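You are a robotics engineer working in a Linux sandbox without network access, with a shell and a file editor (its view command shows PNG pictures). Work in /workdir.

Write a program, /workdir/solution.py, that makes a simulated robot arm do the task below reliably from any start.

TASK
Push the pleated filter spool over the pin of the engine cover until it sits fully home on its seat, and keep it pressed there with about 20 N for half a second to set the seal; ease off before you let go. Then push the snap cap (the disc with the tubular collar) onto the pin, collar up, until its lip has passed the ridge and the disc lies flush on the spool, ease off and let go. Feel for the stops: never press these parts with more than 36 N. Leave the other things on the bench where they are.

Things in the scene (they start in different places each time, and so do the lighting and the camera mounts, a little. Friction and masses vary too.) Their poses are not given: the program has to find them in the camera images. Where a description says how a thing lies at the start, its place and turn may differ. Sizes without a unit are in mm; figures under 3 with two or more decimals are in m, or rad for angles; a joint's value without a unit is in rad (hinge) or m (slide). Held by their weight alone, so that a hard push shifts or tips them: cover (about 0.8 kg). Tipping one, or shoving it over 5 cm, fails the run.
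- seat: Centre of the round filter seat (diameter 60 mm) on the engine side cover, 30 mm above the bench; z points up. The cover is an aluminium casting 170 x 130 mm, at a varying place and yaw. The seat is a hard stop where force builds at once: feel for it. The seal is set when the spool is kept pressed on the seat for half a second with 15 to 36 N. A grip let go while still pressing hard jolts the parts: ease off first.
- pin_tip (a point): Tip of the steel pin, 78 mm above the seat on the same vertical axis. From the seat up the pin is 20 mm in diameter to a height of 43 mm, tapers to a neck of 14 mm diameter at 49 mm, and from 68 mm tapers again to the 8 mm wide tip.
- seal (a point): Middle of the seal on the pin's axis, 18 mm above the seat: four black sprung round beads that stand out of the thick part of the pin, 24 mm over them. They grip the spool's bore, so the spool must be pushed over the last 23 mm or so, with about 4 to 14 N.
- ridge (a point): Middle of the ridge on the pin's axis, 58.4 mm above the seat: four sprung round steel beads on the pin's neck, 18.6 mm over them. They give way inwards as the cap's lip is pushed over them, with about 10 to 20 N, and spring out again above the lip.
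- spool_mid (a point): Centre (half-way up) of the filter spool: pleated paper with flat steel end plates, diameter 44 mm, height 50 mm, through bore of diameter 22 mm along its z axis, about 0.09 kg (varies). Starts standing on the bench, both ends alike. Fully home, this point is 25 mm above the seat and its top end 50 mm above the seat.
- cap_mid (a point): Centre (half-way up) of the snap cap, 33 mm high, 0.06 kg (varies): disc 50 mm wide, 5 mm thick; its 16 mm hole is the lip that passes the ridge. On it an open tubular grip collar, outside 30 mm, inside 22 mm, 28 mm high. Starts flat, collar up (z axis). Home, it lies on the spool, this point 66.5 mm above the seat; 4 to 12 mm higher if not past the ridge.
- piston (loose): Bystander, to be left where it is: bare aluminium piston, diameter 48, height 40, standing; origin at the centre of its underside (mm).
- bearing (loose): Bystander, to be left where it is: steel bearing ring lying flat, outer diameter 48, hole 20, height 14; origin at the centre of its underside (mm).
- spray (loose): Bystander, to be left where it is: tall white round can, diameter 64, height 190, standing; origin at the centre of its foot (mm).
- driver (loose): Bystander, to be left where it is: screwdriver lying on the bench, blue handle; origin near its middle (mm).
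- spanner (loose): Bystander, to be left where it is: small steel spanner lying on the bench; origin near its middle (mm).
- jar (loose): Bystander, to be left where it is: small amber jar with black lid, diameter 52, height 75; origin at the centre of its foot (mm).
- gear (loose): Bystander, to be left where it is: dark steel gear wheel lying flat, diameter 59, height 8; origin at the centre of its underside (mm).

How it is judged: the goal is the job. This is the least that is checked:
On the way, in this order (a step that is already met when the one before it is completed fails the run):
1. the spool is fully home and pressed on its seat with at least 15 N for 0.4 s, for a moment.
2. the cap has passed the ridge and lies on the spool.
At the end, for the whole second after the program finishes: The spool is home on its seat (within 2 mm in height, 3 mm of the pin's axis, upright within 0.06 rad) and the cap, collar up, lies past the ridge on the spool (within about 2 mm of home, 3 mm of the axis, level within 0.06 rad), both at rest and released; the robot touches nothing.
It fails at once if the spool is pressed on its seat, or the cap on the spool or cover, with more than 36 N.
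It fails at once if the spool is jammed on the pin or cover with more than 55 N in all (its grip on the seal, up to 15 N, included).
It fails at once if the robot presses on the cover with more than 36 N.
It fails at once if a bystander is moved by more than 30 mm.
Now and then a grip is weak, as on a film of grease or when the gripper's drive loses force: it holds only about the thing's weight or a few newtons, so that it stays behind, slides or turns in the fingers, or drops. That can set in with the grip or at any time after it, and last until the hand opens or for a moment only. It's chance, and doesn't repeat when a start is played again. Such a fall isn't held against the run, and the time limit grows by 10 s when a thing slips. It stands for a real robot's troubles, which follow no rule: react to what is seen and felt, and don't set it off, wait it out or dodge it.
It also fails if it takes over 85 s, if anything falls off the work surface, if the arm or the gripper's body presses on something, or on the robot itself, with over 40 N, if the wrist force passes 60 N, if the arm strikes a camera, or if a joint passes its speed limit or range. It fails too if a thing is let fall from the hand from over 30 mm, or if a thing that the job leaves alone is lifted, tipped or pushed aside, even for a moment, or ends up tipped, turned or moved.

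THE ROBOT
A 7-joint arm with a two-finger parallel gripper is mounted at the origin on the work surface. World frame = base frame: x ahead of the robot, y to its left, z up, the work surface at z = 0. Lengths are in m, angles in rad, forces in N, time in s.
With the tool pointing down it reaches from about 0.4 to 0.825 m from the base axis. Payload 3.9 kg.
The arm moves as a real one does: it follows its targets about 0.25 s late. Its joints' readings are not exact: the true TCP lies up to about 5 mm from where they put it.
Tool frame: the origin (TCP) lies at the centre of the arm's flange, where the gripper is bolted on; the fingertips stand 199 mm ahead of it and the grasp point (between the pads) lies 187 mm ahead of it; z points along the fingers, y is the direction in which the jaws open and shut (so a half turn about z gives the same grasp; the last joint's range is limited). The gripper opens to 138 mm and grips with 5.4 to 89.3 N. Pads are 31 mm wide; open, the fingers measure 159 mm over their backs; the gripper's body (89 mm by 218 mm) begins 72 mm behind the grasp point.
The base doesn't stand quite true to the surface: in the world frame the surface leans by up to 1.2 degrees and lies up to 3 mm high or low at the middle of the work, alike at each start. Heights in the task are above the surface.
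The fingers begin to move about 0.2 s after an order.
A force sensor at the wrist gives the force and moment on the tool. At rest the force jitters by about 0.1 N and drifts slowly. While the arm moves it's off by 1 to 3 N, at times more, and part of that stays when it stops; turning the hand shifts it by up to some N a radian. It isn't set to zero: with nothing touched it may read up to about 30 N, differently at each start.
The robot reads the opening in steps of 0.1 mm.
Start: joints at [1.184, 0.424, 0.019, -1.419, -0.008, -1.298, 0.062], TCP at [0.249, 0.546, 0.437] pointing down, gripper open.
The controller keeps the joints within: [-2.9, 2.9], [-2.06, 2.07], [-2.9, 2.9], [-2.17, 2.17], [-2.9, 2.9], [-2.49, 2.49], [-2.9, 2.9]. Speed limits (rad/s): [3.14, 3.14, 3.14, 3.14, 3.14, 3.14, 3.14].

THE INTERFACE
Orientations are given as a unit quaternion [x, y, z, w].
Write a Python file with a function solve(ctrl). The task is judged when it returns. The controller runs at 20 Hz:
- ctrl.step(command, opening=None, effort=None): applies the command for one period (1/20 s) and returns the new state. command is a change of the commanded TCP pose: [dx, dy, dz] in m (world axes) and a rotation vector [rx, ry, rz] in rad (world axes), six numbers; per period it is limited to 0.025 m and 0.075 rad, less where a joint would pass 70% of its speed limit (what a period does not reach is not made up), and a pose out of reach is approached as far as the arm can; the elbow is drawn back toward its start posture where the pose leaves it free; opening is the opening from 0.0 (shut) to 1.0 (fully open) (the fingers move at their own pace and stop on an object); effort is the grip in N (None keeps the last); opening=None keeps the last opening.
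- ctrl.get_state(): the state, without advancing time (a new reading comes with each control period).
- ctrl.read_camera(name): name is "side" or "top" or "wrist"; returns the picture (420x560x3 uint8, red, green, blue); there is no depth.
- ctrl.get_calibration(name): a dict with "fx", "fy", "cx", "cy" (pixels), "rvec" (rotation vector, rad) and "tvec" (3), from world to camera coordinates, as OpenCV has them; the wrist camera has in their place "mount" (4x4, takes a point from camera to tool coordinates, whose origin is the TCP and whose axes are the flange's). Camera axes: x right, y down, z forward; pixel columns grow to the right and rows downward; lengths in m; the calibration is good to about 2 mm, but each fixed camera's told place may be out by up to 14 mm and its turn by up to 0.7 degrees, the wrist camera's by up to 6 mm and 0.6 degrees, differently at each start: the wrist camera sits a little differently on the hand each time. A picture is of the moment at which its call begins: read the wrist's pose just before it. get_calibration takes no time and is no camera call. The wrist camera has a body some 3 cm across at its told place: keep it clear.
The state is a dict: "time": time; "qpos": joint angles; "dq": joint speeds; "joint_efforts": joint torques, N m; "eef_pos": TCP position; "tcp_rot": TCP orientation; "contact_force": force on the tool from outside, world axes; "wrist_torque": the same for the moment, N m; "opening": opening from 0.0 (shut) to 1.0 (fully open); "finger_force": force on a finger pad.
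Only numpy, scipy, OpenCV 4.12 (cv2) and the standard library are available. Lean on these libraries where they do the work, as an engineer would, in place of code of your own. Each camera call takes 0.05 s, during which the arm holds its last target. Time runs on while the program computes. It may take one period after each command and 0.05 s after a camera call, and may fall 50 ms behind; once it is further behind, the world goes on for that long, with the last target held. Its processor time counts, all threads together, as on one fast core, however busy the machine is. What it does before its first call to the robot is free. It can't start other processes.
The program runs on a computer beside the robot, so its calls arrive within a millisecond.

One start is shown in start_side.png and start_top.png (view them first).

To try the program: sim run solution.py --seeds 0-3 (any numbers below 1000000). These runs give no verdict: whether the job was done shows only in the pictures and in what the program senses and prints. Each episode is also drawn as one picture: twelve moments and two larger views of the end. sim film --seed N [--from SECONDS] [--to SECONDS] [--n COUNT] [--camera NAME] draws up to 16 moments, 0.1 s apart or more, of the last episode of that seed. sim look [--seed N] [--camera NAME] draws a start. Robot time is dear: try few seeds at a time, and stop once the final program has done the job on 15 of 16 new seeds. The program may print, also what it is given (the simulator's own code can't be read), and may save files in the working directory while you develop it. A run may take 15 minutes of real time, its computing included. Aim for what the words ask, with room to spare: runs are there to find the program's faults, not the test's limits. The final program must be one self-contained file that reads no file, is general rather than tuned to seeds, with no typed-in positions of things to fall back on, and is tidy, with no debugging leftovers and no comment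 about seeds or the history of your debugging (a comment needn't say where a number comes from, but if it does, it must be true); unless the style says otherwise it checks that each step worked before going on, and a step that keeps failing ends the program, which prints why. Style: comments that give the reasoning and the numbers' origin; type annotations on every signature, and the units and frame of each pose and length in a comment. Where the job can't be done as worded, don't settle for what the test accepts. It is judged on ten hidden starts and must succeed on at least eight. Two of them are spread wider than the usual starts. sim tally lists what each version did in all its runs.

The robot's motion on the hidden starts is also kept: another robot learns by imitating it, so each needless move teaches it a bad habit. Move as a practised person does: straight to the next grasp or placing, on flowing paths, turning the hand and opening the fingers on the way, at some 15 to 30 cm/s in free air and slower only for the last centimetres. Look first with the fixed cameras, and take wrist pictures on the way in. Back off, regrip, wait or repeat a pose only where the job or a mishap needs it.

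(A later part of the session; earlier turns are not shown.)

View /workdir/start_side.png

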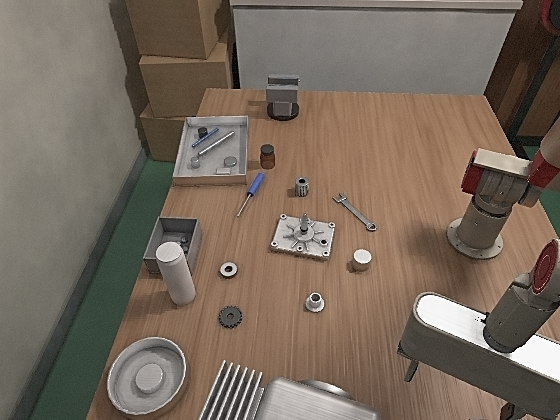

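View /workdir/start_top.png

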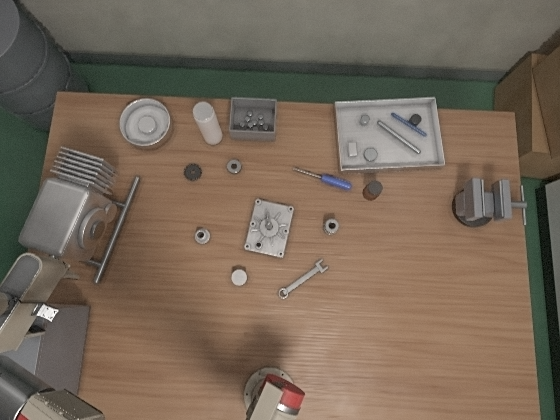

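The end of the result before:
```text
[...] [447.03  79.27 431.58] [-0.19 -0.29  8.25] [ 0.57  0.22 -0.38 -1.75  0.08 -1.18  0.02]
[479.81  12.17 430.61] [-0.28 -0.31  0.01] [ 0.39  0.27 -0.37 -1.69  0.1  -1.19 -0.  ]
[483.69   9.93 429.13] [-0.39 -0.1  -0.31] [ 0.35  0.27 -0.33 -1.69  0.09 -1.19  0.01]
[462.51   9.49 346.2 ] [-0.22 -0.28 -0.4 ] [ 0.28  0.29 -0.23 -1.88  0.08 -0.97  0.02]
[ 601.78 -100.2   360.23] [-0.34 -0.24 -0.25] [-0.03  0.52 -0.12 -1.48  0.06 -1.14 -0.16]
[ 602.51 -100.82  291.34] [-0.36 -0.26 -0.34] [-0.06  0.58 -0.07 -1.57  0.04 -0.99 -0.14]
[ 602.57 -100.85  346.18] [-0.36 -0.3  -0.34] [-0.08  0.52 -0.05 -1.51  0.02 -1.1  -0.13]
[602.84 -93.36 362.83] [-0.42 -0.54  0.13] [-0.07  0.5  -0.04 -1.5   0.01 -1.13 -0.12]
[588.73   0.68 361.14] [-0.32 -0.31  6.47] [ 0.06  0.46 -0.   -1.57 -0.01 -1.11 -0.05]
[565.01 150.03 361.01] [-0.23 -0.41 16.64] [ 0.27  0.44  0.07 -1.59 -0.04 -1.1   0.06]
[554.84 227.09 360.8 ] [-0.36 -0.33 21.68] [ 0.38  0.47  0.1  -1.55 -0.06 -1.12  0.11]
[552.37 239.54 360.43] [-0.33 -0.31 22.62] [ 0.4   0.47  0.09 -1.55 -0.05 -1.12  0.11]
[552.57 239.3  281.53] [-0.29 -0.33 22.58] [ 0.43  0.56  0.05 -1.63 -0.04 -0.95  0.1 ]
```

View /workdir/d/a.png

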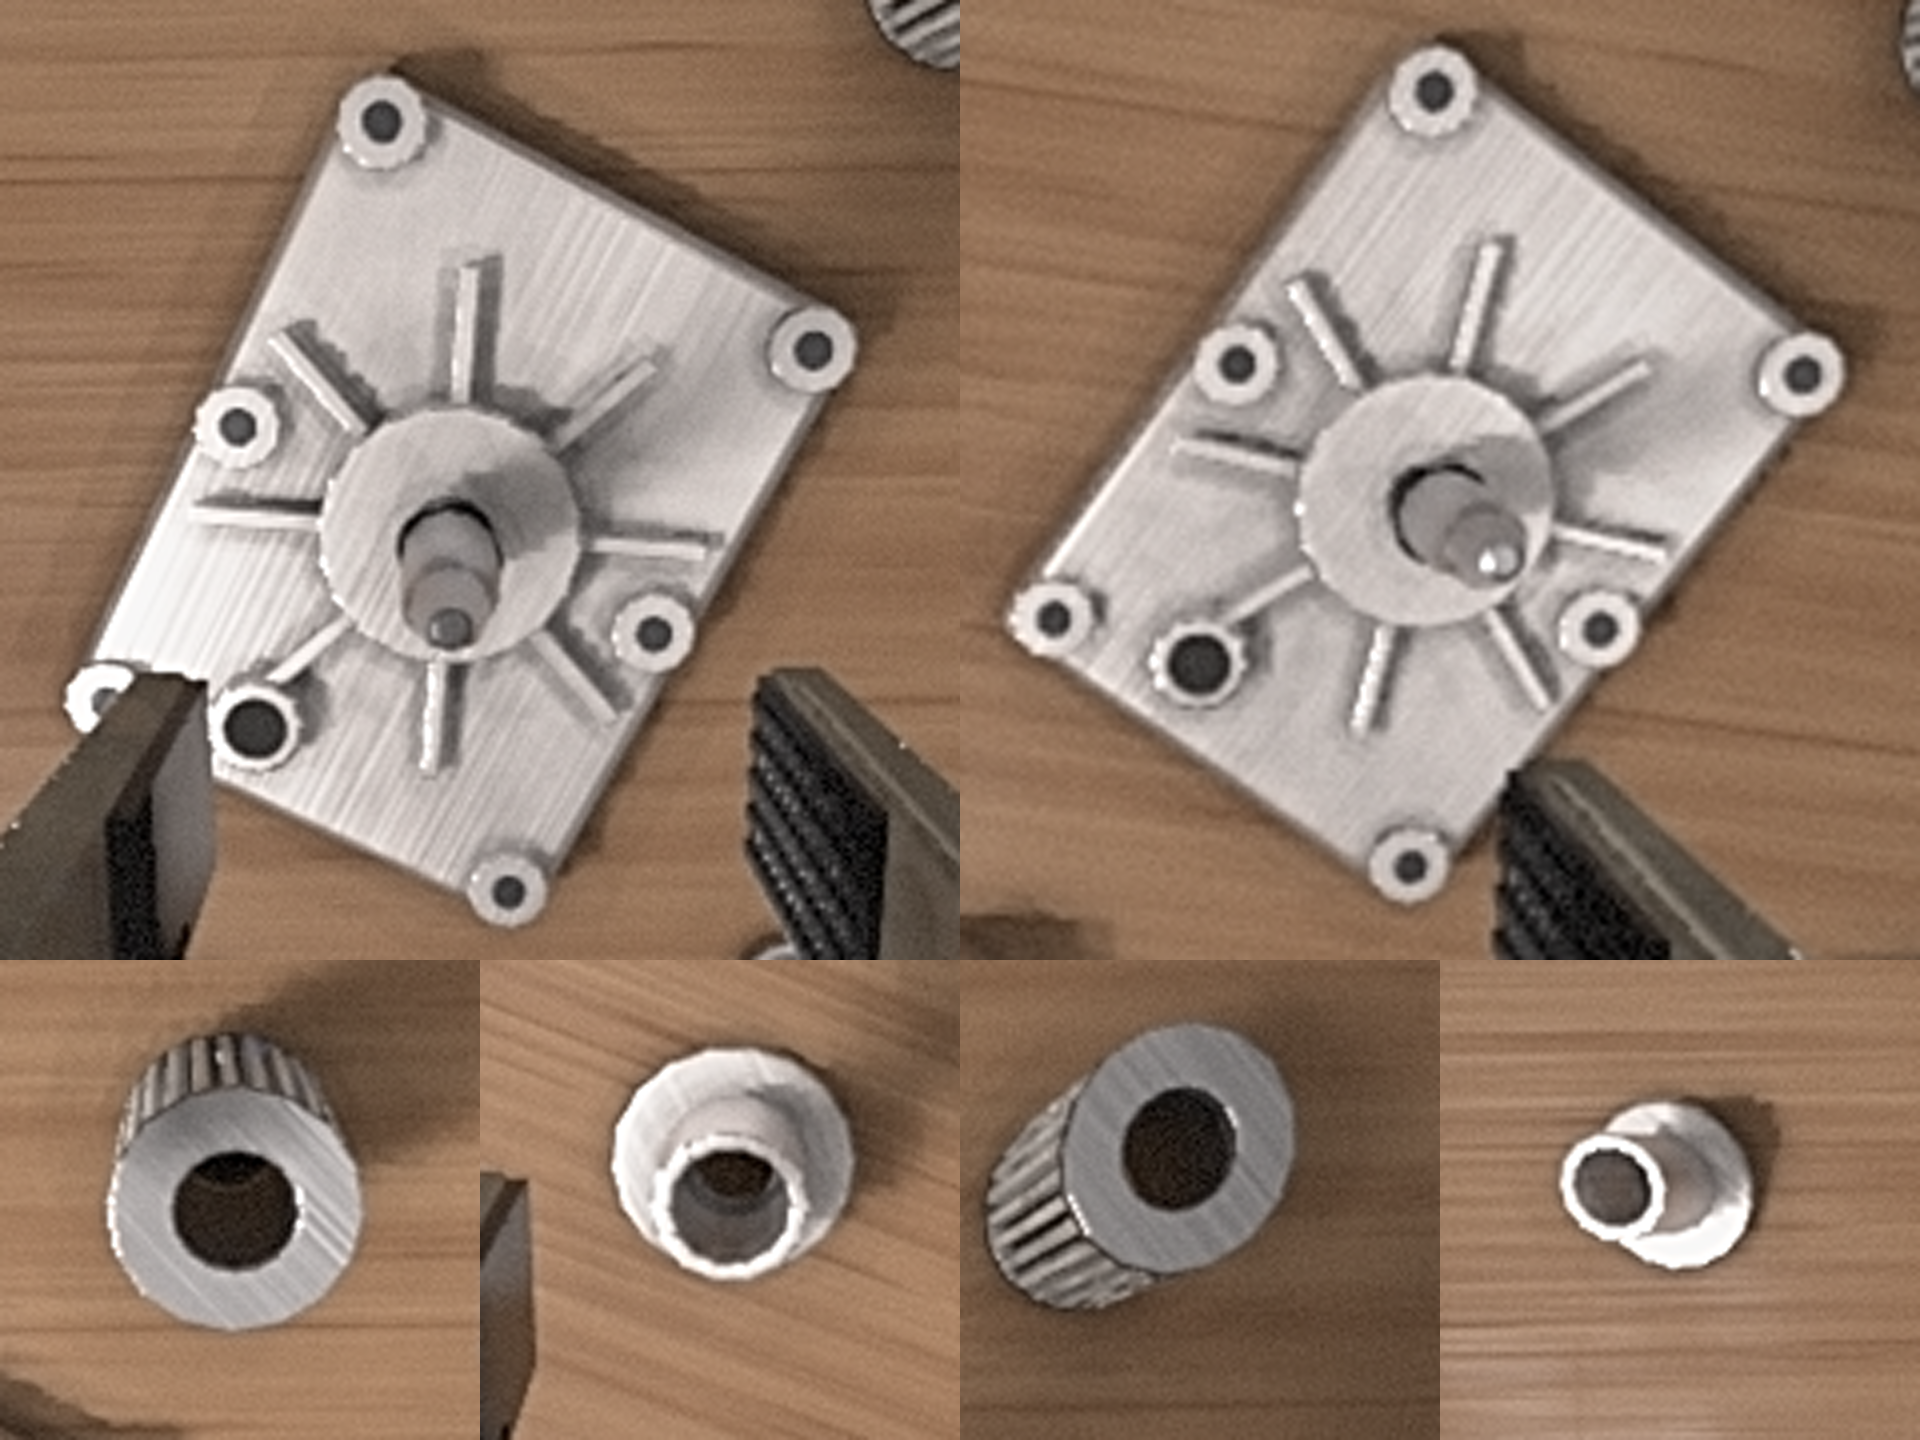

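```bash
cd /workdir; cat > v3.py <<'E'
import pickle,numpy as np,cv2,glob
from scipy.spatial.transform import Rotation as Ro
from scipy.optimize import least_squares
np.set_printoptions(precision=2,suppress=True,linewidth=200)
cal,log,pics=pickle.load(open('d/fly.pkl','rb'))
c=cal['wrist'];K=np.array([[c['fx'],0,c['cx']],[0,c['fy'],c['cy']],[0,0,1]]);M=c['mount']
def pr(P,T):
    q=((np.asarray(P)-T[:3,3])@T[:3,:3])@K.T;return q[...,:2]/q[...,2:]
def pose(s):
    T=np.eye(4);T[:3,:3]=Ro.from_quat(s['tcp_rot']).as_matrix();T[:3,3]=s['eef_pos'];return T
D=[pickle.load(open(f,'rb')) for f in sorted(glob.glob('d/start_*'))]
def show(im,w,x0,x1):
    f=5;a=cv2.resize((255*(im[220:330,x0:x1,::-1]/255)**.7).astype('u1'),None,fx=f,fy=f,interpolation=cv2.INTER_CUBIC)
    for sg in (-1,1):
        P=np.array([[-.0155,sg*w/2,.165],[-.0155,sg*w/2,.199],[.0155,sg*w/2,.199],[.0155,sg*w/2,.165]])
        cv2.polylines(a,[np.round((pr(P,M)-[x0,220]+.5)*f-.5).astype('i4')],False,(0,255,0))
    return a
rows=[show(pics[14][1],.55*.138,100,490),show(D[1][2]['wrist'],.138,100,490),show(D[2][2]['wrist'],.138,100,490)]
cv2.imwrite('d/a.png',np.vstack(rows))
# holes
obs=[]
g0=np.array([[381,121],[812,350],[237,426],[652,634],[100,700],[508,891]])/4+[170,70]
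T=pose(pics[6][0])@M
d=np.c_[g0,np.ones(6)]@np.linalg.inv(K).T@T[:3,:3].T;P0=T[:3,3]+d*((.026-T[2,3])/d[:,2:])
for i in (2,3,4,5,6,7,8,9,10,11,12):
    s,im=pics[i];T=pose(s)@M;g=im.astype('f').mean(-1)
    for j,u in enumerate(pr(P0,T)):
        if not(12<u[0]<548 and 12<u[1]<305):continue
        x,y=np.round(u).astype(int);p=g[y-9:y+10,x-9:x+10]
        th=(np.percentile(p,80)+p.min())/2
        n,l,stt,ce=cv2.connectedComponentsWithStats((cv2.resize(p,None,fx=4,fy=4)<th).astype('u1'))
        k=1+np.argmin(np.linalg.norm(ce[1:]-38,axis=1))
        if stt[k,0]>0 and stt[k,1]>0 and stt[k,0]+stt[k,2]<76 and stt[k,1]+stt[k,3]<76 and stt[k,4]>300:
            obs.append((i,j,(ce[k]+.5)/4-.5+[x-9,y-9],T,np.sqrt(stt[k,4]/16/np.pi)*((P0[j]-T[:3,3])@T[:3,2])/K[0,0]))
def res(x): 
    E=np.eye(4);E[:3,:3]=Ro.from_rotvec(x[18:21]).as_matrix()
    return np.concatenate([pr(x[:18].reshape(6,3)[j],T@E)-u for i,j,u,T,_ in obs]+[x[18:]*30])
r=least_squares(res,np.r_[P0.ravel(),0,0,0],loss='soft_l1')
P=r.x[:18].reshape(6,3);print(P*1e3,np.degrees(r.x[18:]));print(np.linalg.norm(P[:,None]-P,axis=-1)*1e3)
for o,e in zip(obs,r.fun[:-3].reshape(-1,2)):print(o[0],o[1],o[2],e,round(o[4]*1e3,2))
E
python3 v3.py
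```

View /workdir/d/a.png

```text
[[561.74  21.38  26.06]
 [511.53 -74.38  27.34]
 [496.04  55.63  25.47]
 [446.03 -39.99  26.8 ]
 [430.54  89.78  24.55]
 [380.62  -5.75  25.98]] [0.48 0.36 0.47]
[[  0.   108.12  74.1  130.97 147.96 183.14]
 [108.12   0.   130.95  73.98 183.07 147.82]
 [ 74.1  130.95   0.   107.92  73.86 130.72]
 [130.97  73.98 107.92   0.   130.71  73.84]
 [147.96 183.07  73.86 130.71   0.   107.8 ]
 [183.14 147.82 130.72  73.84 107.8    0.  ]]
2 0 [530.62 156.92] [-0.16 -0.13] 4.29
2 2 [473.21 190.86] [0.01 0.02] 4.15
2 3 [511.08 262.18] [0.  0.2] 4.05
2 4 [418.44 223.34] [-0.    0.02] 4.07
2 5 [457.98 291.71] [-0.    0.18] 3.83
3 0 [344.45 102.81] [-0.03 -0.03] 4.33
3 1 [418.2  159.55] [-0.09  0.11] 4.3
3 2 [305.05 157.42] [0.01 0.03] 4.27
3 3 [377.61 210.45] [-0.02  0.03] 4.15
3 4 [268.41 208.33] [-0.   -0.02] 4.1
3 5 [339.71 257.97] [ 0.01 -0.  ] 3.97
4 0 [269.76 125.03] [ 0.24 -0.11] 4.26
4 1 [352.92 169.02] [0.15 0.12] 4.18
4 2 [241.19 183.07] [0.2  0.03] 4.07
4 3 [322.09 224.  ] [0.07 0.06] 4.13
4 5 [293.41 275.01] [0.07 0.06] 3.99
5 0 [266.62 127.25] [ 0.26 -0.13] 4.25
5 1 [350.27 170.96] [ 0.24 -0.02] 4.15
5 2 [238.41 185.55] [ 0.22 -0.  ] 3.98
5 3 [319.78 226.  ] [0.1  0.05] 4.13
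5 5 [291.42 277.19] [ 0.08 -0.02] 3.9
6 0 [265.06  99.97] [-0.1  -0.34] 4.42
6 1 [372.97 157.09] [-0.13 -0.23] 4.39
6 2 [229.08 176.27] [-0.18 -0.28] 4.24
6 3 [333.1  228.12] [-0.21 -0.26] 4.22
6 5 [296.75 292.6 ] [-0.19 -0.15] 4.04
7 0 [156.9  248.91] [0.33 0.3 ] 2.91
7 1 [254.85 294.79] [0.03 0.1 ] 4.09
9 0 [151.2  254.85] [0.26 0.45] 2.48
9 1 [253.49 302.57] [-0.05 -0.01] 4.14
10 0 [164.52 250.24] [-0.26  0.15] 3.37
10 1 [260.62 296.33] [-0.   -0.03] 4.14
11 0 [255.75 232.79] [-0.32 -0.08] 4.2
11 1 [343.78 289.06] [-0.11 -0.01] 4.12
12 0 [401.46 246.89] [-0.08 -0.23] 4.21
12 2 [348.24 295.66] [-0.26  0.19] 4.09
```

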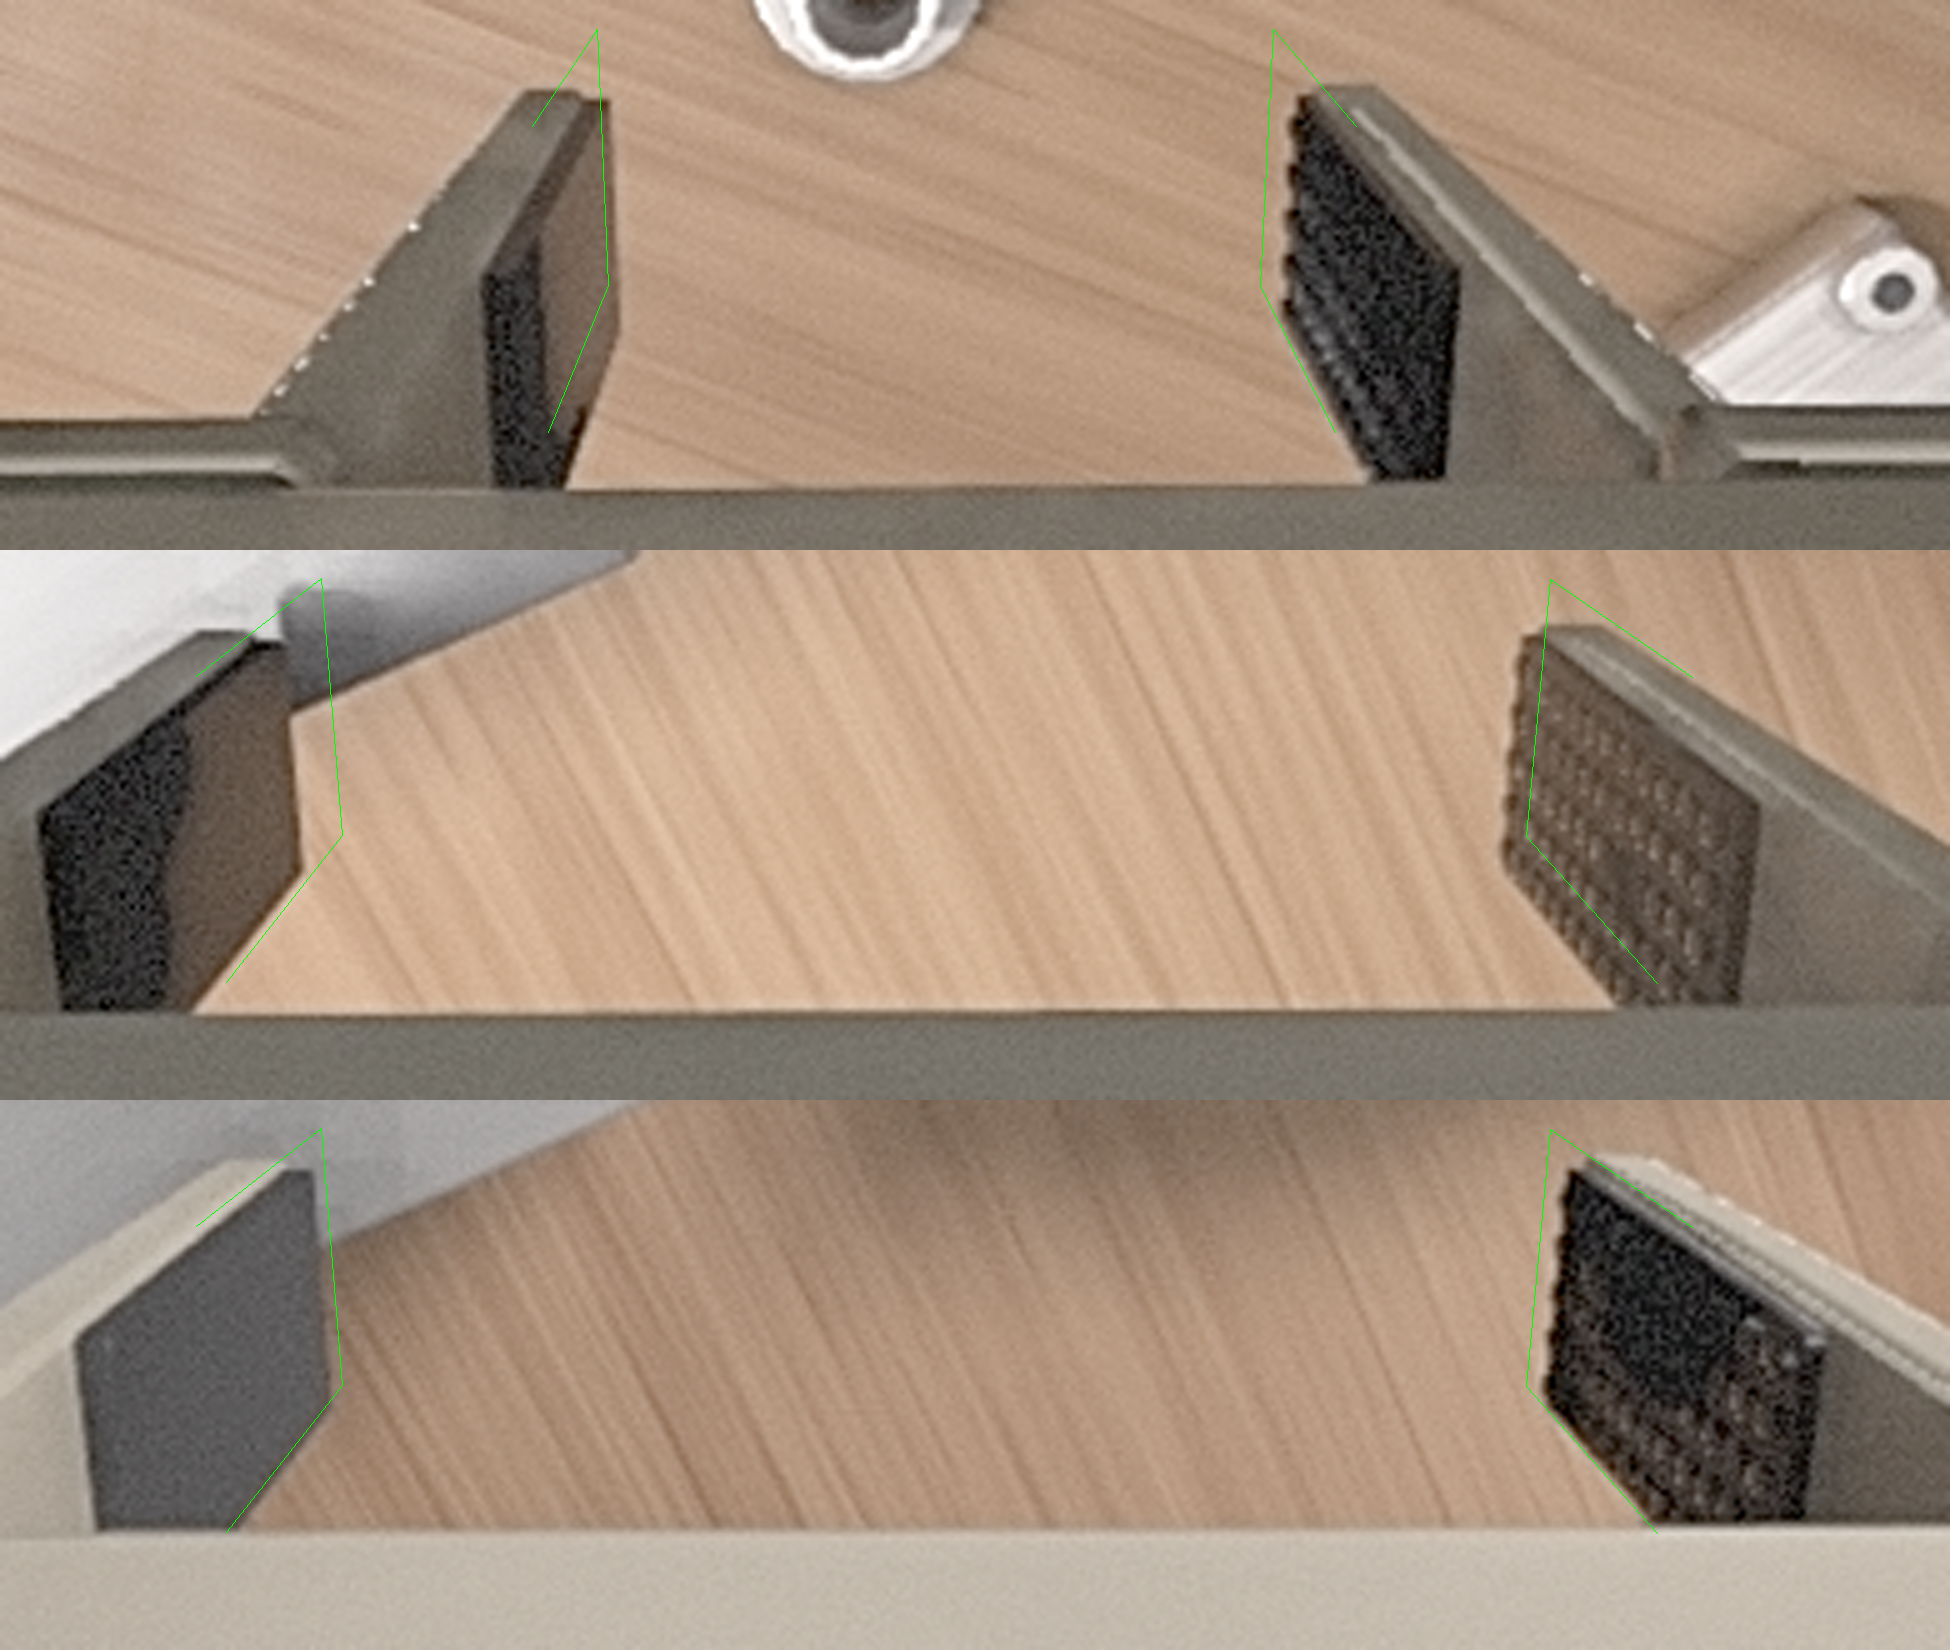

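```bash
cd /workdir; cat > vis.py <<'E'
from __future__ import annotations

from collections.abc import Callable, Iterator
from dataclasses import dataclass
from typing import Any

import cv2
import numpy as np
from scipy.optimize import least_squares, linear_sum_assignment
from scipy.spatial.transform import Rotation

Array = np.ndarray
UP = np.array([0.0, 0.0, 1.0])

@dataclass(frozen=True)
class Shape:
    name: str
    tiers: tuple[tuple[float, float, float], ...]
    bore: float

    @property
    def height(self) -> float:
        return self.tiers[-1][2]

SPOOL = Shape("spool", ((0.022, 0.0, 0.050),), 0.011)
CAP = Shape("cap", ((0.025, 0.0, 0.005), (0.015, 0.005, 0.033)), 0.011)
PISTON = Shape("piston", ((0.024, 0.0, 0.040),), 0.0)
BEARING = Shape("bearing", ((0.024, 0.0, 0.014),), 0.010)
GEAR = Shape("gear", ((0.028, 0.0, 0.008),), 0.007)
JAR = Shape("jar", ((0.026, 0.0, 0.060), (0.022, 0.060, 0.075)), 0.0)
SPRAY = Shape("spray", ((0.032, 0.0, 0.190),), 0.0)

@dataclass
class View:
    image: Array
    K: Array
    pose: Array

    def project(self, points: Array) -> Array:
        q = (points - self.pose[:3, 3]) @ self.pose[:3, :3] @ self.K.T
        return q[..., :2] / q[..., 2:]

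    def at_height(self, pixels: Array, z: float) -> Array:
        rays = np.insert(np.asarray(pixels, float), 2, 1.0, axis=-1) @ np.linalg.inv(self.K).T @ self.pose[:3, :3].T
        return self.pose[:3, 3] + rays * (z - self.pose[2, 3]) / rays[..., 2:]

    def scale(self, point: Array) -> float:
        return float(self.K[0, 0] / ((point - self.pose[:3, 3]) @ self.pose[:3, 2]))

def transform(rotation: Rotation, position: Array) -> Array:
    pose = np.eye(4)
    pose[:3, :3], pose[:3, 3] = rotation.as_matrix(), position
    return pose

def apply(pose: Array, points: Array) -> Array:
    return points @ pose[:3, :3].T + pose[:3, 3]

def intrinsics(cal: dict[str, Any]) -> Array:
    return np.array([[cal["fx"], 0.0, cal["cx"]], [0.0, cal["fy"], cal["cy"]], [0.0, 0.0, 1.0]])

def circle(radius: float, z: float, count: int = 24) -> Array:
    a = np.linspace(0.0, 2 * np.pi, count, endpoint=False)
    return np.stack([radius * np.cos(a), radius * np.sin(a), np.full(count, z)], axis=1)

def greyness(image: Array) -> Array:
    rgb = cv2.GaussianBlur(image.astype(np.float32), (0, 0), 0.7)
    warmth = np.clip(200 * (rgb[..., 0] - rgb[..., 2]) / ((rgb[..., 0] + rgb[..., 1] + rgb[..., 2]) / 3 + 5), 0, 255)
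    coarse = warmth[::4, ::4].astype(np.uint8)
    local = np.maximum(cv2.medianBlur(coarse, 17), 0.75 * np.median(coarse[35:75, 45:95])).astype(np.float32)
    return 1 - warmth / cv2.resize(local, warmth.shape[::-1])

def blobs(view, grey):
    outlines, nesting = cv2.findContours((grey > 0.4).astype(np.uint8), cv2.RETR_CCOMP, cv2.CHAIN_APPROX_NONE)
    return [view.at_height(o[:, 0], 0.02)[:, :2] for o, n in zip(outlines, nesting[0]) if n[3] < 0 and len(o) > 15]

def match_shape(view, grey, shape, foot, reach):
    k = view.scale(foot); over = 4
    half = int(k * max(0.047, 0.65*shape.height)); slack = int(k * reach) + 1
    centre = np.round(view.project(foot + UP * shape.height / 2))
    size = 2 * half + 1
    labels = np.zeros((size * over, size * over), np.uint8)
    def paint(points, label):
        px = (view.project(foot + points) - centre + half + 0.5) * over - 0.5
        cv2.fillConvexPoly(labels, cv2.convexHull(np.round(px).astype(np.int32)), label)
    for radius, low, high in shape.tiers:
        paint(np.vstack([circle(radius, low), circle(radius, high)]), 1)
        paint(circle(radius, high), 2)
    if shape.bore:
        paint(circle(shape.bore, shape.height), 3)
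    masks = np.stack([cv2.GaussianBlur(cv2.resize((labels == i).astype(np.float32), (size, size), interpolation=cv2.INTER_AREA), (0, 0), 0.6).ravel() for i in range(1, labels.max() + 1)], axis=1)
    basis = np.linalg.qr(masks - masks.mean(axis=0))[0].T.reshape(-1, size, size)
    window = (size + 2 * slack,) * 2
    light = cv2.getRectSubPix(view.image, window, tuple(centre)).mean(axis=2, dtype=np.float32)
    channels = [light / np.median(light), np.clip(cv2.getRectSubPix(grey, window, tuple(centre)), 0, 1)]
    explained = sum(cv2.matchTemplate(c, np.ascontiguousarray(b), cv2.TM_CCORR) ** 2 for c in channels for b in basis)
    _, best, _, at = cv2.minMaxLoc(explained)
    total = sum(c[at[1]:at[1] + size, at[0]:at[0] + size].var() for c in channels) * size**2
    return best / total, view.at_height(view.project(foot) + np.array(at) - slack, foot[2])
E
cat > t1.py <<'E'
from vis import *
import pickle,glob,time
cv2.setNumThreads(1)
np.set_printoptions(precision=2,suppress=True,linewidth=200)
D=[pickle.load(open(f,'rb')) for f in sorted(glob.glob('d/start_*'))]
def mk(d,n):
    c=d[1][n];return View(d[2][n],intrinsics(c),np.linalg.inv(transform(Rotation.from_rotvec(c['rvec']),c['tvec'])))
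SH=[SPOOL,CAP,PISTON,BEARING,GEAR,JAR]
for i,d in enumerate(D):
    t0=time.process_time()
    V=[mk(d,'top'),mk(d,'side')];G=[greyness(v.image) for v in V]
    out=[]
    for v,g in zip(V,G):
        L=[]
        for P in blobs(v,g):
            (x,y),(w,hh),a=cv2.minAreaRect(P.astype('f'))
            if 0.25<np.hypot(x,y)<0.9 and abs(y)<0.5 and x>0.2: L.append((x,y,max(w,hh),min(w,hh)))
        out.append(np.array(L))
    cov=[L[np.argmin(abs(L[:,2]-.17)+abs(L[:,3]-.13))] for L in out]
    off=np.r_[(cov[1]-cov[0])[:2],0]
    S=[];pos=[]
    for x,y,a,b in out[0]:
        if 0.03<b and a<0.075:
            f=np.array([x,y,0]);row=[]
            for sh in SH:
                s1,p1=match_shape(V[0],G[0],sh,f,0.015);s2,p2=match_shape(V[1],G[1],sh,p1+off,0.018);row.append((s1,s2))
            S.append(row);pos.append(f)
    S=np.array(S);T=S.sum(-1)
    print(i,'%.3f'%(time.process_time()-t0),end=' ')
    for k in (0,1):
        m=T[:,k]-np.delete(T,k,1).max(1);o=np.argsort(-m);print(SH[k].name,pos[o[0]][:2],S[o[0],k],m[o[:2]],end=' | ')
    print()
E
python3 t1.py
```

```text
0 0.103 spool [ 0.61 -0.11] [0.79 0.67] [ 0.14 -0.05] | cap [0.55 0.24] [0.71 0.67] [ 0.08 -0.13] | 
1 0.110 spool [ 0.53 -0.22] [0.85 0.65] [ 0.18 -0.08] | cap [0.43 0.23] [0.78 0.7 ] [ 0.09 -0.16] | 
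2 0.093 spool [ 0.48 -0.24] [0.79 0.62] [ 0.18 -0.1 ] | cap [0.4  0.31] [0.71 0.71] [ 0.12 -0.18] | 
3 0.092 spool [0.52 0.3 ] [0.81 0.7 ] [ 0.17 -0.09] | cap [ 0.65 -0.18] [0.75 0.58] [ 0.03 -0.14] | 
4 0.093 spool [ 0.56 -0.25] [0.8  0.57] [ 0.15 -0.02] | cap [0.54 0.3 ] [0.83 0.67] [ 0.24 -0.05] | 
5 0.094 spool [ 0.47 -0.18] [0.77 0.65] [ 0.1  -0.08] | cap [0.52 0.34] [0.74 0.76] [ 0.1 -0.1] | 
6 0.094 spool [ 0.45 -0.31] [0.75 0.61] [ 0.23 -0.07] | cap [0.48 0.36] [0.79 0.74] [ 0.09 -0.14] | 
7 0.094 spool [0.63 0.23] [0.78 0.75] [ 0.1  -0.05] | cap [ 0.45 -0.22] [0.82 0.71] [ 0.11 -0.16] | 
8 0.112 spool [0.42 0.34] [0.81 0.85] [ 0.18 -0.05] | cap [ 0.47 -0.2 ] [0.73 0.51] [ 0.1  -0.11] | 
9 0.097 spool [0.46 0.19] [0.8  0.63] [ 0.34 -0.06] | cap [ 0.53 -0.22] [0.75 0.61] [ 0.13 -0.09] | 
10 0.108 spool [ 0.41 -0.16] [0.85 0.51] [ 0.19 -0.05] | cap [0.6  0.22] [0.87 0.75] [ 0.09 -0.15] | 
11 0.095 spool [0.38 0.38] [0.77 0.79] [ 0.28 -0.06] | cap [ 0.41 -0.31] [0.71 0.54] [ 0.06 -0.15] | 
12 0.095 spool [0.62 0.29] [0.82 0.84] [ 0.24 -0.07] | cap [ 0.47 -0.29] [0.73 0.62] [ 0.31 -0.09] | 
13 0.108 spool [0.46 0.21] [0.86 0.82] [ 0.35 -0.06] | cap [ 0.42 -0.27] [0.79 0.56] [ 0.13 -0.16] | 
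14 0.109 spool [0.43 0.35] [0.78 0.72] [ 0.26 -0.06] | cap [ 0.57 -0.19] [0.67 0.54] [ 0.06 -0.15] | 
15 0.112 spool [0.56 0.28] [0.79 0.79] [0.3  0.07] | cap [ 0.54 -0.27] [0.72 0.57] [ 0.19 -0.19] | 
16 0.117 spool [ 0.56 -0.13] [0.8  0.74] [0.51 0.05] | cap [0.6  0.17] [0.81 0.68] [ 0.28 -0.07] | 
17 0.116 spool [0.42 0.17] [0.77 0.73] [ 0.26 -0.04] | cap [ 0.55 -0.2 ] [0.84 0.74] [ 0.1  -0.14] | 
18 0.115 spool [0.46 0.32] [0.77 0.71] [0.19 0.  ] | cap [ 0.38 -0.34] [0.8  0.64] [ 0.12 -0.12] | 
19 0.102 spool [0.49 0.36] [0.82 0.82] [ 0.31 -0.07] | cap [ 0.48 -0.29] [0.75 0.66] [ 0.24 -0.19] | 
20 0.100 spool [0.55 0.15] [0.84 0.66] [ 0.36 -0.07] | cap [ 0.45 -0.19] [0.77 0.59] [ 0.24 -0.16] | 
21 0.101 spool [0.45 0.23] [0.79 0.68] [ 0.09 -0.06] | cap [ 0.65 -0.17] [0.7  0.41] [ 0.06 -0.2 ] | 
22 0.097 spool [0.54 0.18] [0.84 0.73] [ 0.16 -0.09] | cap [ 0.49 -0.25] [0.77 0.67] [ 0.11 -0.18] | 
23 0.113 spool [ 0.52 -0.21] [0.8  0.65] [ 0.27 -0.05] | cap [0.51 0.34] [0.81 0.67] [ 0.19 -0.13] |
```

```bash
cd /workdir; cat >> vis.py <<'E'


def edge_strength(channels: Array, pixels: Array, normals: Array, offsets: Array) -> Array:
    at = (pixels[:, None] + normals[:, None] * offsets[:, None]).astype(np.float32)
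    g = cv2.remap(channels, at[..., 0], at[..., 1], cv2.INTER_CUBIC)
    return np.hypot(g[..., 0] * normals[:, :1] + g[..., 1] * normals[:, 1:], g[..., 2] * normals[:, :1] + g[..., 3] * normals[:, 1:])

def gradients(image):
    rgb = cv2.GaussianBlur(image, (0, 0), 0.7).astype(np.float32)
    planes = cv2.transform(rgb, np.array([[1 / 3, 1 / 3, 1 / 3], [1.0, 0.0, -1.0]], np.float32))
    dx, dy = (cv2.Sobel(planes, cv2.CV_32F, *d, scale=1 / 8) for d in ((1, 0), (0, 1)))
    return cv2.merge([dx[..., 0], dy[..., 0], dx[..., 1], dy[..., 1]])

def fit_edges(view, points, tangents, guesses, reach, sigma):
    """points/tangents in object frame"""
    grad = gradients(view.image)
    def image_of(pose):
        px = view.project(apply(pose, points))
        along = view.project(apply(pose, points + 1e-4 * tangents)) - px
        along /= np.linalg.norm(along, axis=1, keepdims=True)
        return px, along[:, ::-1] * [1, -1]
    shown = [image_of(g) for g in guesses]
    corners = np.round(np.array([px for px, _ in shown])).astype(int) - reach
    low = corners.min(axis=(0, 1)); size = corners.max(axis=(0, 1)) - low + 2 * reach + 1
    roi = cv2.warpAffine(grad, np.array([[1.0, 0, -low[0]], [0, 1.0, -low[1]]]), tuple(size), flags=cv2.INTER_NEAREST)
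    angles = np.arange(8) * np.pi / 8
    across = [np.hypot(roi[..., 0] * c + roi[..., 1] * s, roi[..., 2] * c + roi[..., 3] * s) for c, s in zip(np.cos(angles).tolist(), np.sin(angles).tolist())]
    maps = [np.maximum(across[i] - across[i - 4], 0) / (across[i] + 10) for i in range(8)]
    best = (-1.0,)
    n = 2 * reach + 1
    for guess, (px, normals), corner in zip(guesses, shown, corners - low):
        bins = np.round(np.arctan2(normals[:, 1], normals[:, 0]) * 8 / np.pi).astype(int) % 8
        votes = sum(maps[b][y:y + n, x:x + n] for b, (x, y) in zip(bins, corner))
        _, top, _, at = cv2.minMaxLoc(votes)
        if top > best[0]:
            best = (top, guess, np.array(at) - reach)
    _, start, shift = best
    centre = apply(start, points.mean(axis=0))
    def moved(x):
        return transform(Rotation.from_rotvec(x[3:]) * Rotation.from_matrix(start[:3, :3]), start[:3, 3] + x[:3])
    x = np.r_[view.pose[:3, :2] @ shift / view.scale(centre), 0, 0, 0]
    for span in (2.5, 2.0, 1.5, 1.5):
        pose = moved(x)
        px, normals = image_of(pose)
        offsets = np.arange(-span, span + 0.01, 0.25)
        profile = edge_strength(grad, px, normals, offsets)
        peak = profile.max(axis=1)
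        crest = np.maximum(profile - 0.8 * peak[:, None], 0) + 1e-9
        error = crest @ offsets / crest.sum(axis=1)
        found = (peak > 3) & (peak > np.maximum(profile[:, 0], profile[:, -1]))
        weight = found * peak / (peak + 8) / (1 + (error / (0.4 * span)) ** 2) / 0.5**2
        world = apply(pose, points)
        J = np.stack([np.sum((view.project(world + 1e-5 * d) - px) * normals, axis=1) / 1e-5 for d in np.eye(3)], axis=1)
        J = np.hstack([J, np.cross(world - pose[:3, 3], J)])
        x += np.linalg.solve(J.T * weight @ J + np.diag(sigma**-2), J.T @ (weight * error) - x / sigma**2)
    return moved(x), float(np.mean(found & (np.abs(error) < 0.8)))

def segment(a, b, count):
    a, b = np.array(a), np.array(b)
    return np.linspace(a, b, count + 2)[1:-1], np.tile((b - a) / np.linalg.norm(b - a), (count, 1))

def pad_edges(width, near=0.0145, far=-0.0145, tip=0.199, bx=0.0155):
    parts = []
    for side in (-1, 1):
        y = side * width / 2
        parts += [segment((near, y, tip), (far, y, tip), 20), segment((far, y, tip), (far, y, tip - 0.018), 16),
                  segment((bx, y + side * 0.0035, tip), (bx, y + side * 0.0095, tip), 8),
                  ]
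    return np.vstack([p for p, _ in parts]), np.vstack([t for _, t in parts])
E
cat > t2.py <<'E'
from vis import *
import pickle,glob,time
cv2.setNumThreads(1)
np.set_printoptions(precision=2,suppress=True,linewidth=200)
D=[pickle.load(open(f,'rb')) for f in sorted(glob.glob('d/start_*'))]
X=[];tiles=[]
cal,log,pics=pickle.load(open('d/fly.pkl','rb'))
L=[(d[2]['wrist'],d[0]['opening']) for d in D]+[(p[1],p[0]['opening']) for p in pics]
for i,(im,op) in enumerate(L):
    c=cal['wrist'];v=View(im,intrinsics(c),c['mount'])
    P,T=pad_edges(op*.138);o=np.array([0,0,.199]);P=P-o
    t0=time.process_time()
    pose,sup=fit_edges(v,P,T,[transform(Rotation.identity(),o+[0,0,dz]) for dz in np.arange(-.008,.0081,.002)],20,np.array([.01,.01,.01,1e-4,1e-4,.01]))
    x=np.r_[(pose[:3,3]-o)*1e3,np.degrees(Rotation.from_matrix(pose[:3,:3]).as_rotvec()[2])];X.append(x)
    print(i,x,round(sup,2),round(time.process_time()-t0,3))
    f=4;a=cv2.resize((255*(im[220:330,100:490,::-1]/255)**.7).astype('u1'),None,fx=f,fy=f,interpolation=cv2.INTER_CUBIC)
    for u in v.project(apply(pose,P)): cv2.circle(a,tuple(np.round((u-[100,220]+.5)*f-.5).astype(int)),1,(0,255,0),-1)
    tiles.append(np.hstack([a[:,:400],a[:,-400:]]))
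print(np.mean(X[:24],0),np.std(X[:24],0))
cv2.imwrite('d/a.png',np.vstack([np.hstack(tiles[2*r:2*r+2]) for r in range(3)]))
E
python3 t2.py
```

View /workdir/d/a.png

```text
0 [-5.06  1.78 -3.3  -0.39] 0.85 0.014
1 [-4.23 -3.8  -2.74 -0.28] 0.88 0.011
2 [-1.42  0.34 -4.48 -0.26] 0.84 0.011
3 [-6.32  1.67 -0.83  0.09] 0.84 0.011
4 [-0.37  0.31  2.63 -0.4 ] 0.84 0.01
5 [2.85 1.91 0.62 0.27] 0.77 0.01
6 [-1.8  -1.06 -3.27 -0.36] 0.82 0.011
7 [-2.19  2.01 -6.3  -0.31] 0.86 0.011
8 [-3.1  -1.26 -3.18  0.42] 0.76 0.01
9 [-1.4   2.96 -3.23  0.  ] 0.88 0.01
10 [-4.92 -3.68  1.08 -0.44] 0.89 0.01
11 [-6.22  2.63 -0.    0.2 ] 0.88 0.01
12 [ 0.03 -0.29 -5.77  0.05] 0.83 0.01
13 [-1.65  3.77 -4.44  0.15] 0.92 0.01
14 [-4.18  1.54 -2.67 -0.14] 0.85 0.01
15 [-1.38 -5.25 -5.56 -0.04] 0.91 0.011
16 [-4.99 -0.4  -4.87  0.12] 0.82 0.011
17 [ 1.68 -0.35 -5.85  0.29] 0.83 0.011
18 [-5.3   1.27 -5.96  0.15] 0.86 0.01
19 [-2.63 -2.64 -1.73  0.34] 0.82 0.01
20 [-1.71  0.48 -4.23 -0.18] 0.8 0.01
21 [ 0.49  1.04 -3.48  0.03] 0.81 0.01
22 [-3.32  1.32  0.19 -0.27] 0.88 0.011
23 [-3.29  1.32 -6.85  0.34] 0.85 0.01
24 [-5.49  1.76 -3.52 -0.31] 0.69 0.01
25 [-5.04  1.83 -4.07 -0.42] 0.76 0.009
26 [-4.91  1.91 -4.67 -0.6 ] 0.89 0.01
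27 [-5.45  1.73 -3.89 -0.26] 0.76 0.01
28 [-3.64  1.88 -3.63 -0.65] 0.77 0.01
29 [-5.51  1.75 -3.73 -0.26] 0.8 0.009
30 [-5.44  1.7  -4.07 -0.37] 0.8 0.009
31 [-5.49  1.71 -4.   -0.3 ] 0.73 0.009
32 [-5.58  1.8  -3.71 -0.29] 0.75 0.01
33 [-5.34  1.71 -4.05 -0.3 ] 0.74 0.01
34 [-5.39  1.7  -4.12 -0.33] 0.74 0.009
35 [-5.4   1.72 -4.08 -0.28] 0.75 0.009
36 [-5.44  1.78 -3.92 -0.31] 0.82 0.009
37 [-5.44  1.79 -3.94 -0.26] 0.82 0.009
38 [-5.44  1.79 -3.92 -0.29] 0.82 0.01
39 [-5.38  1.8  -4.03 -0.32] 0.82 0.009
[-2.52  0.23 -3.09 -0.03] [2.36 2.21 2.53 0.26]
```

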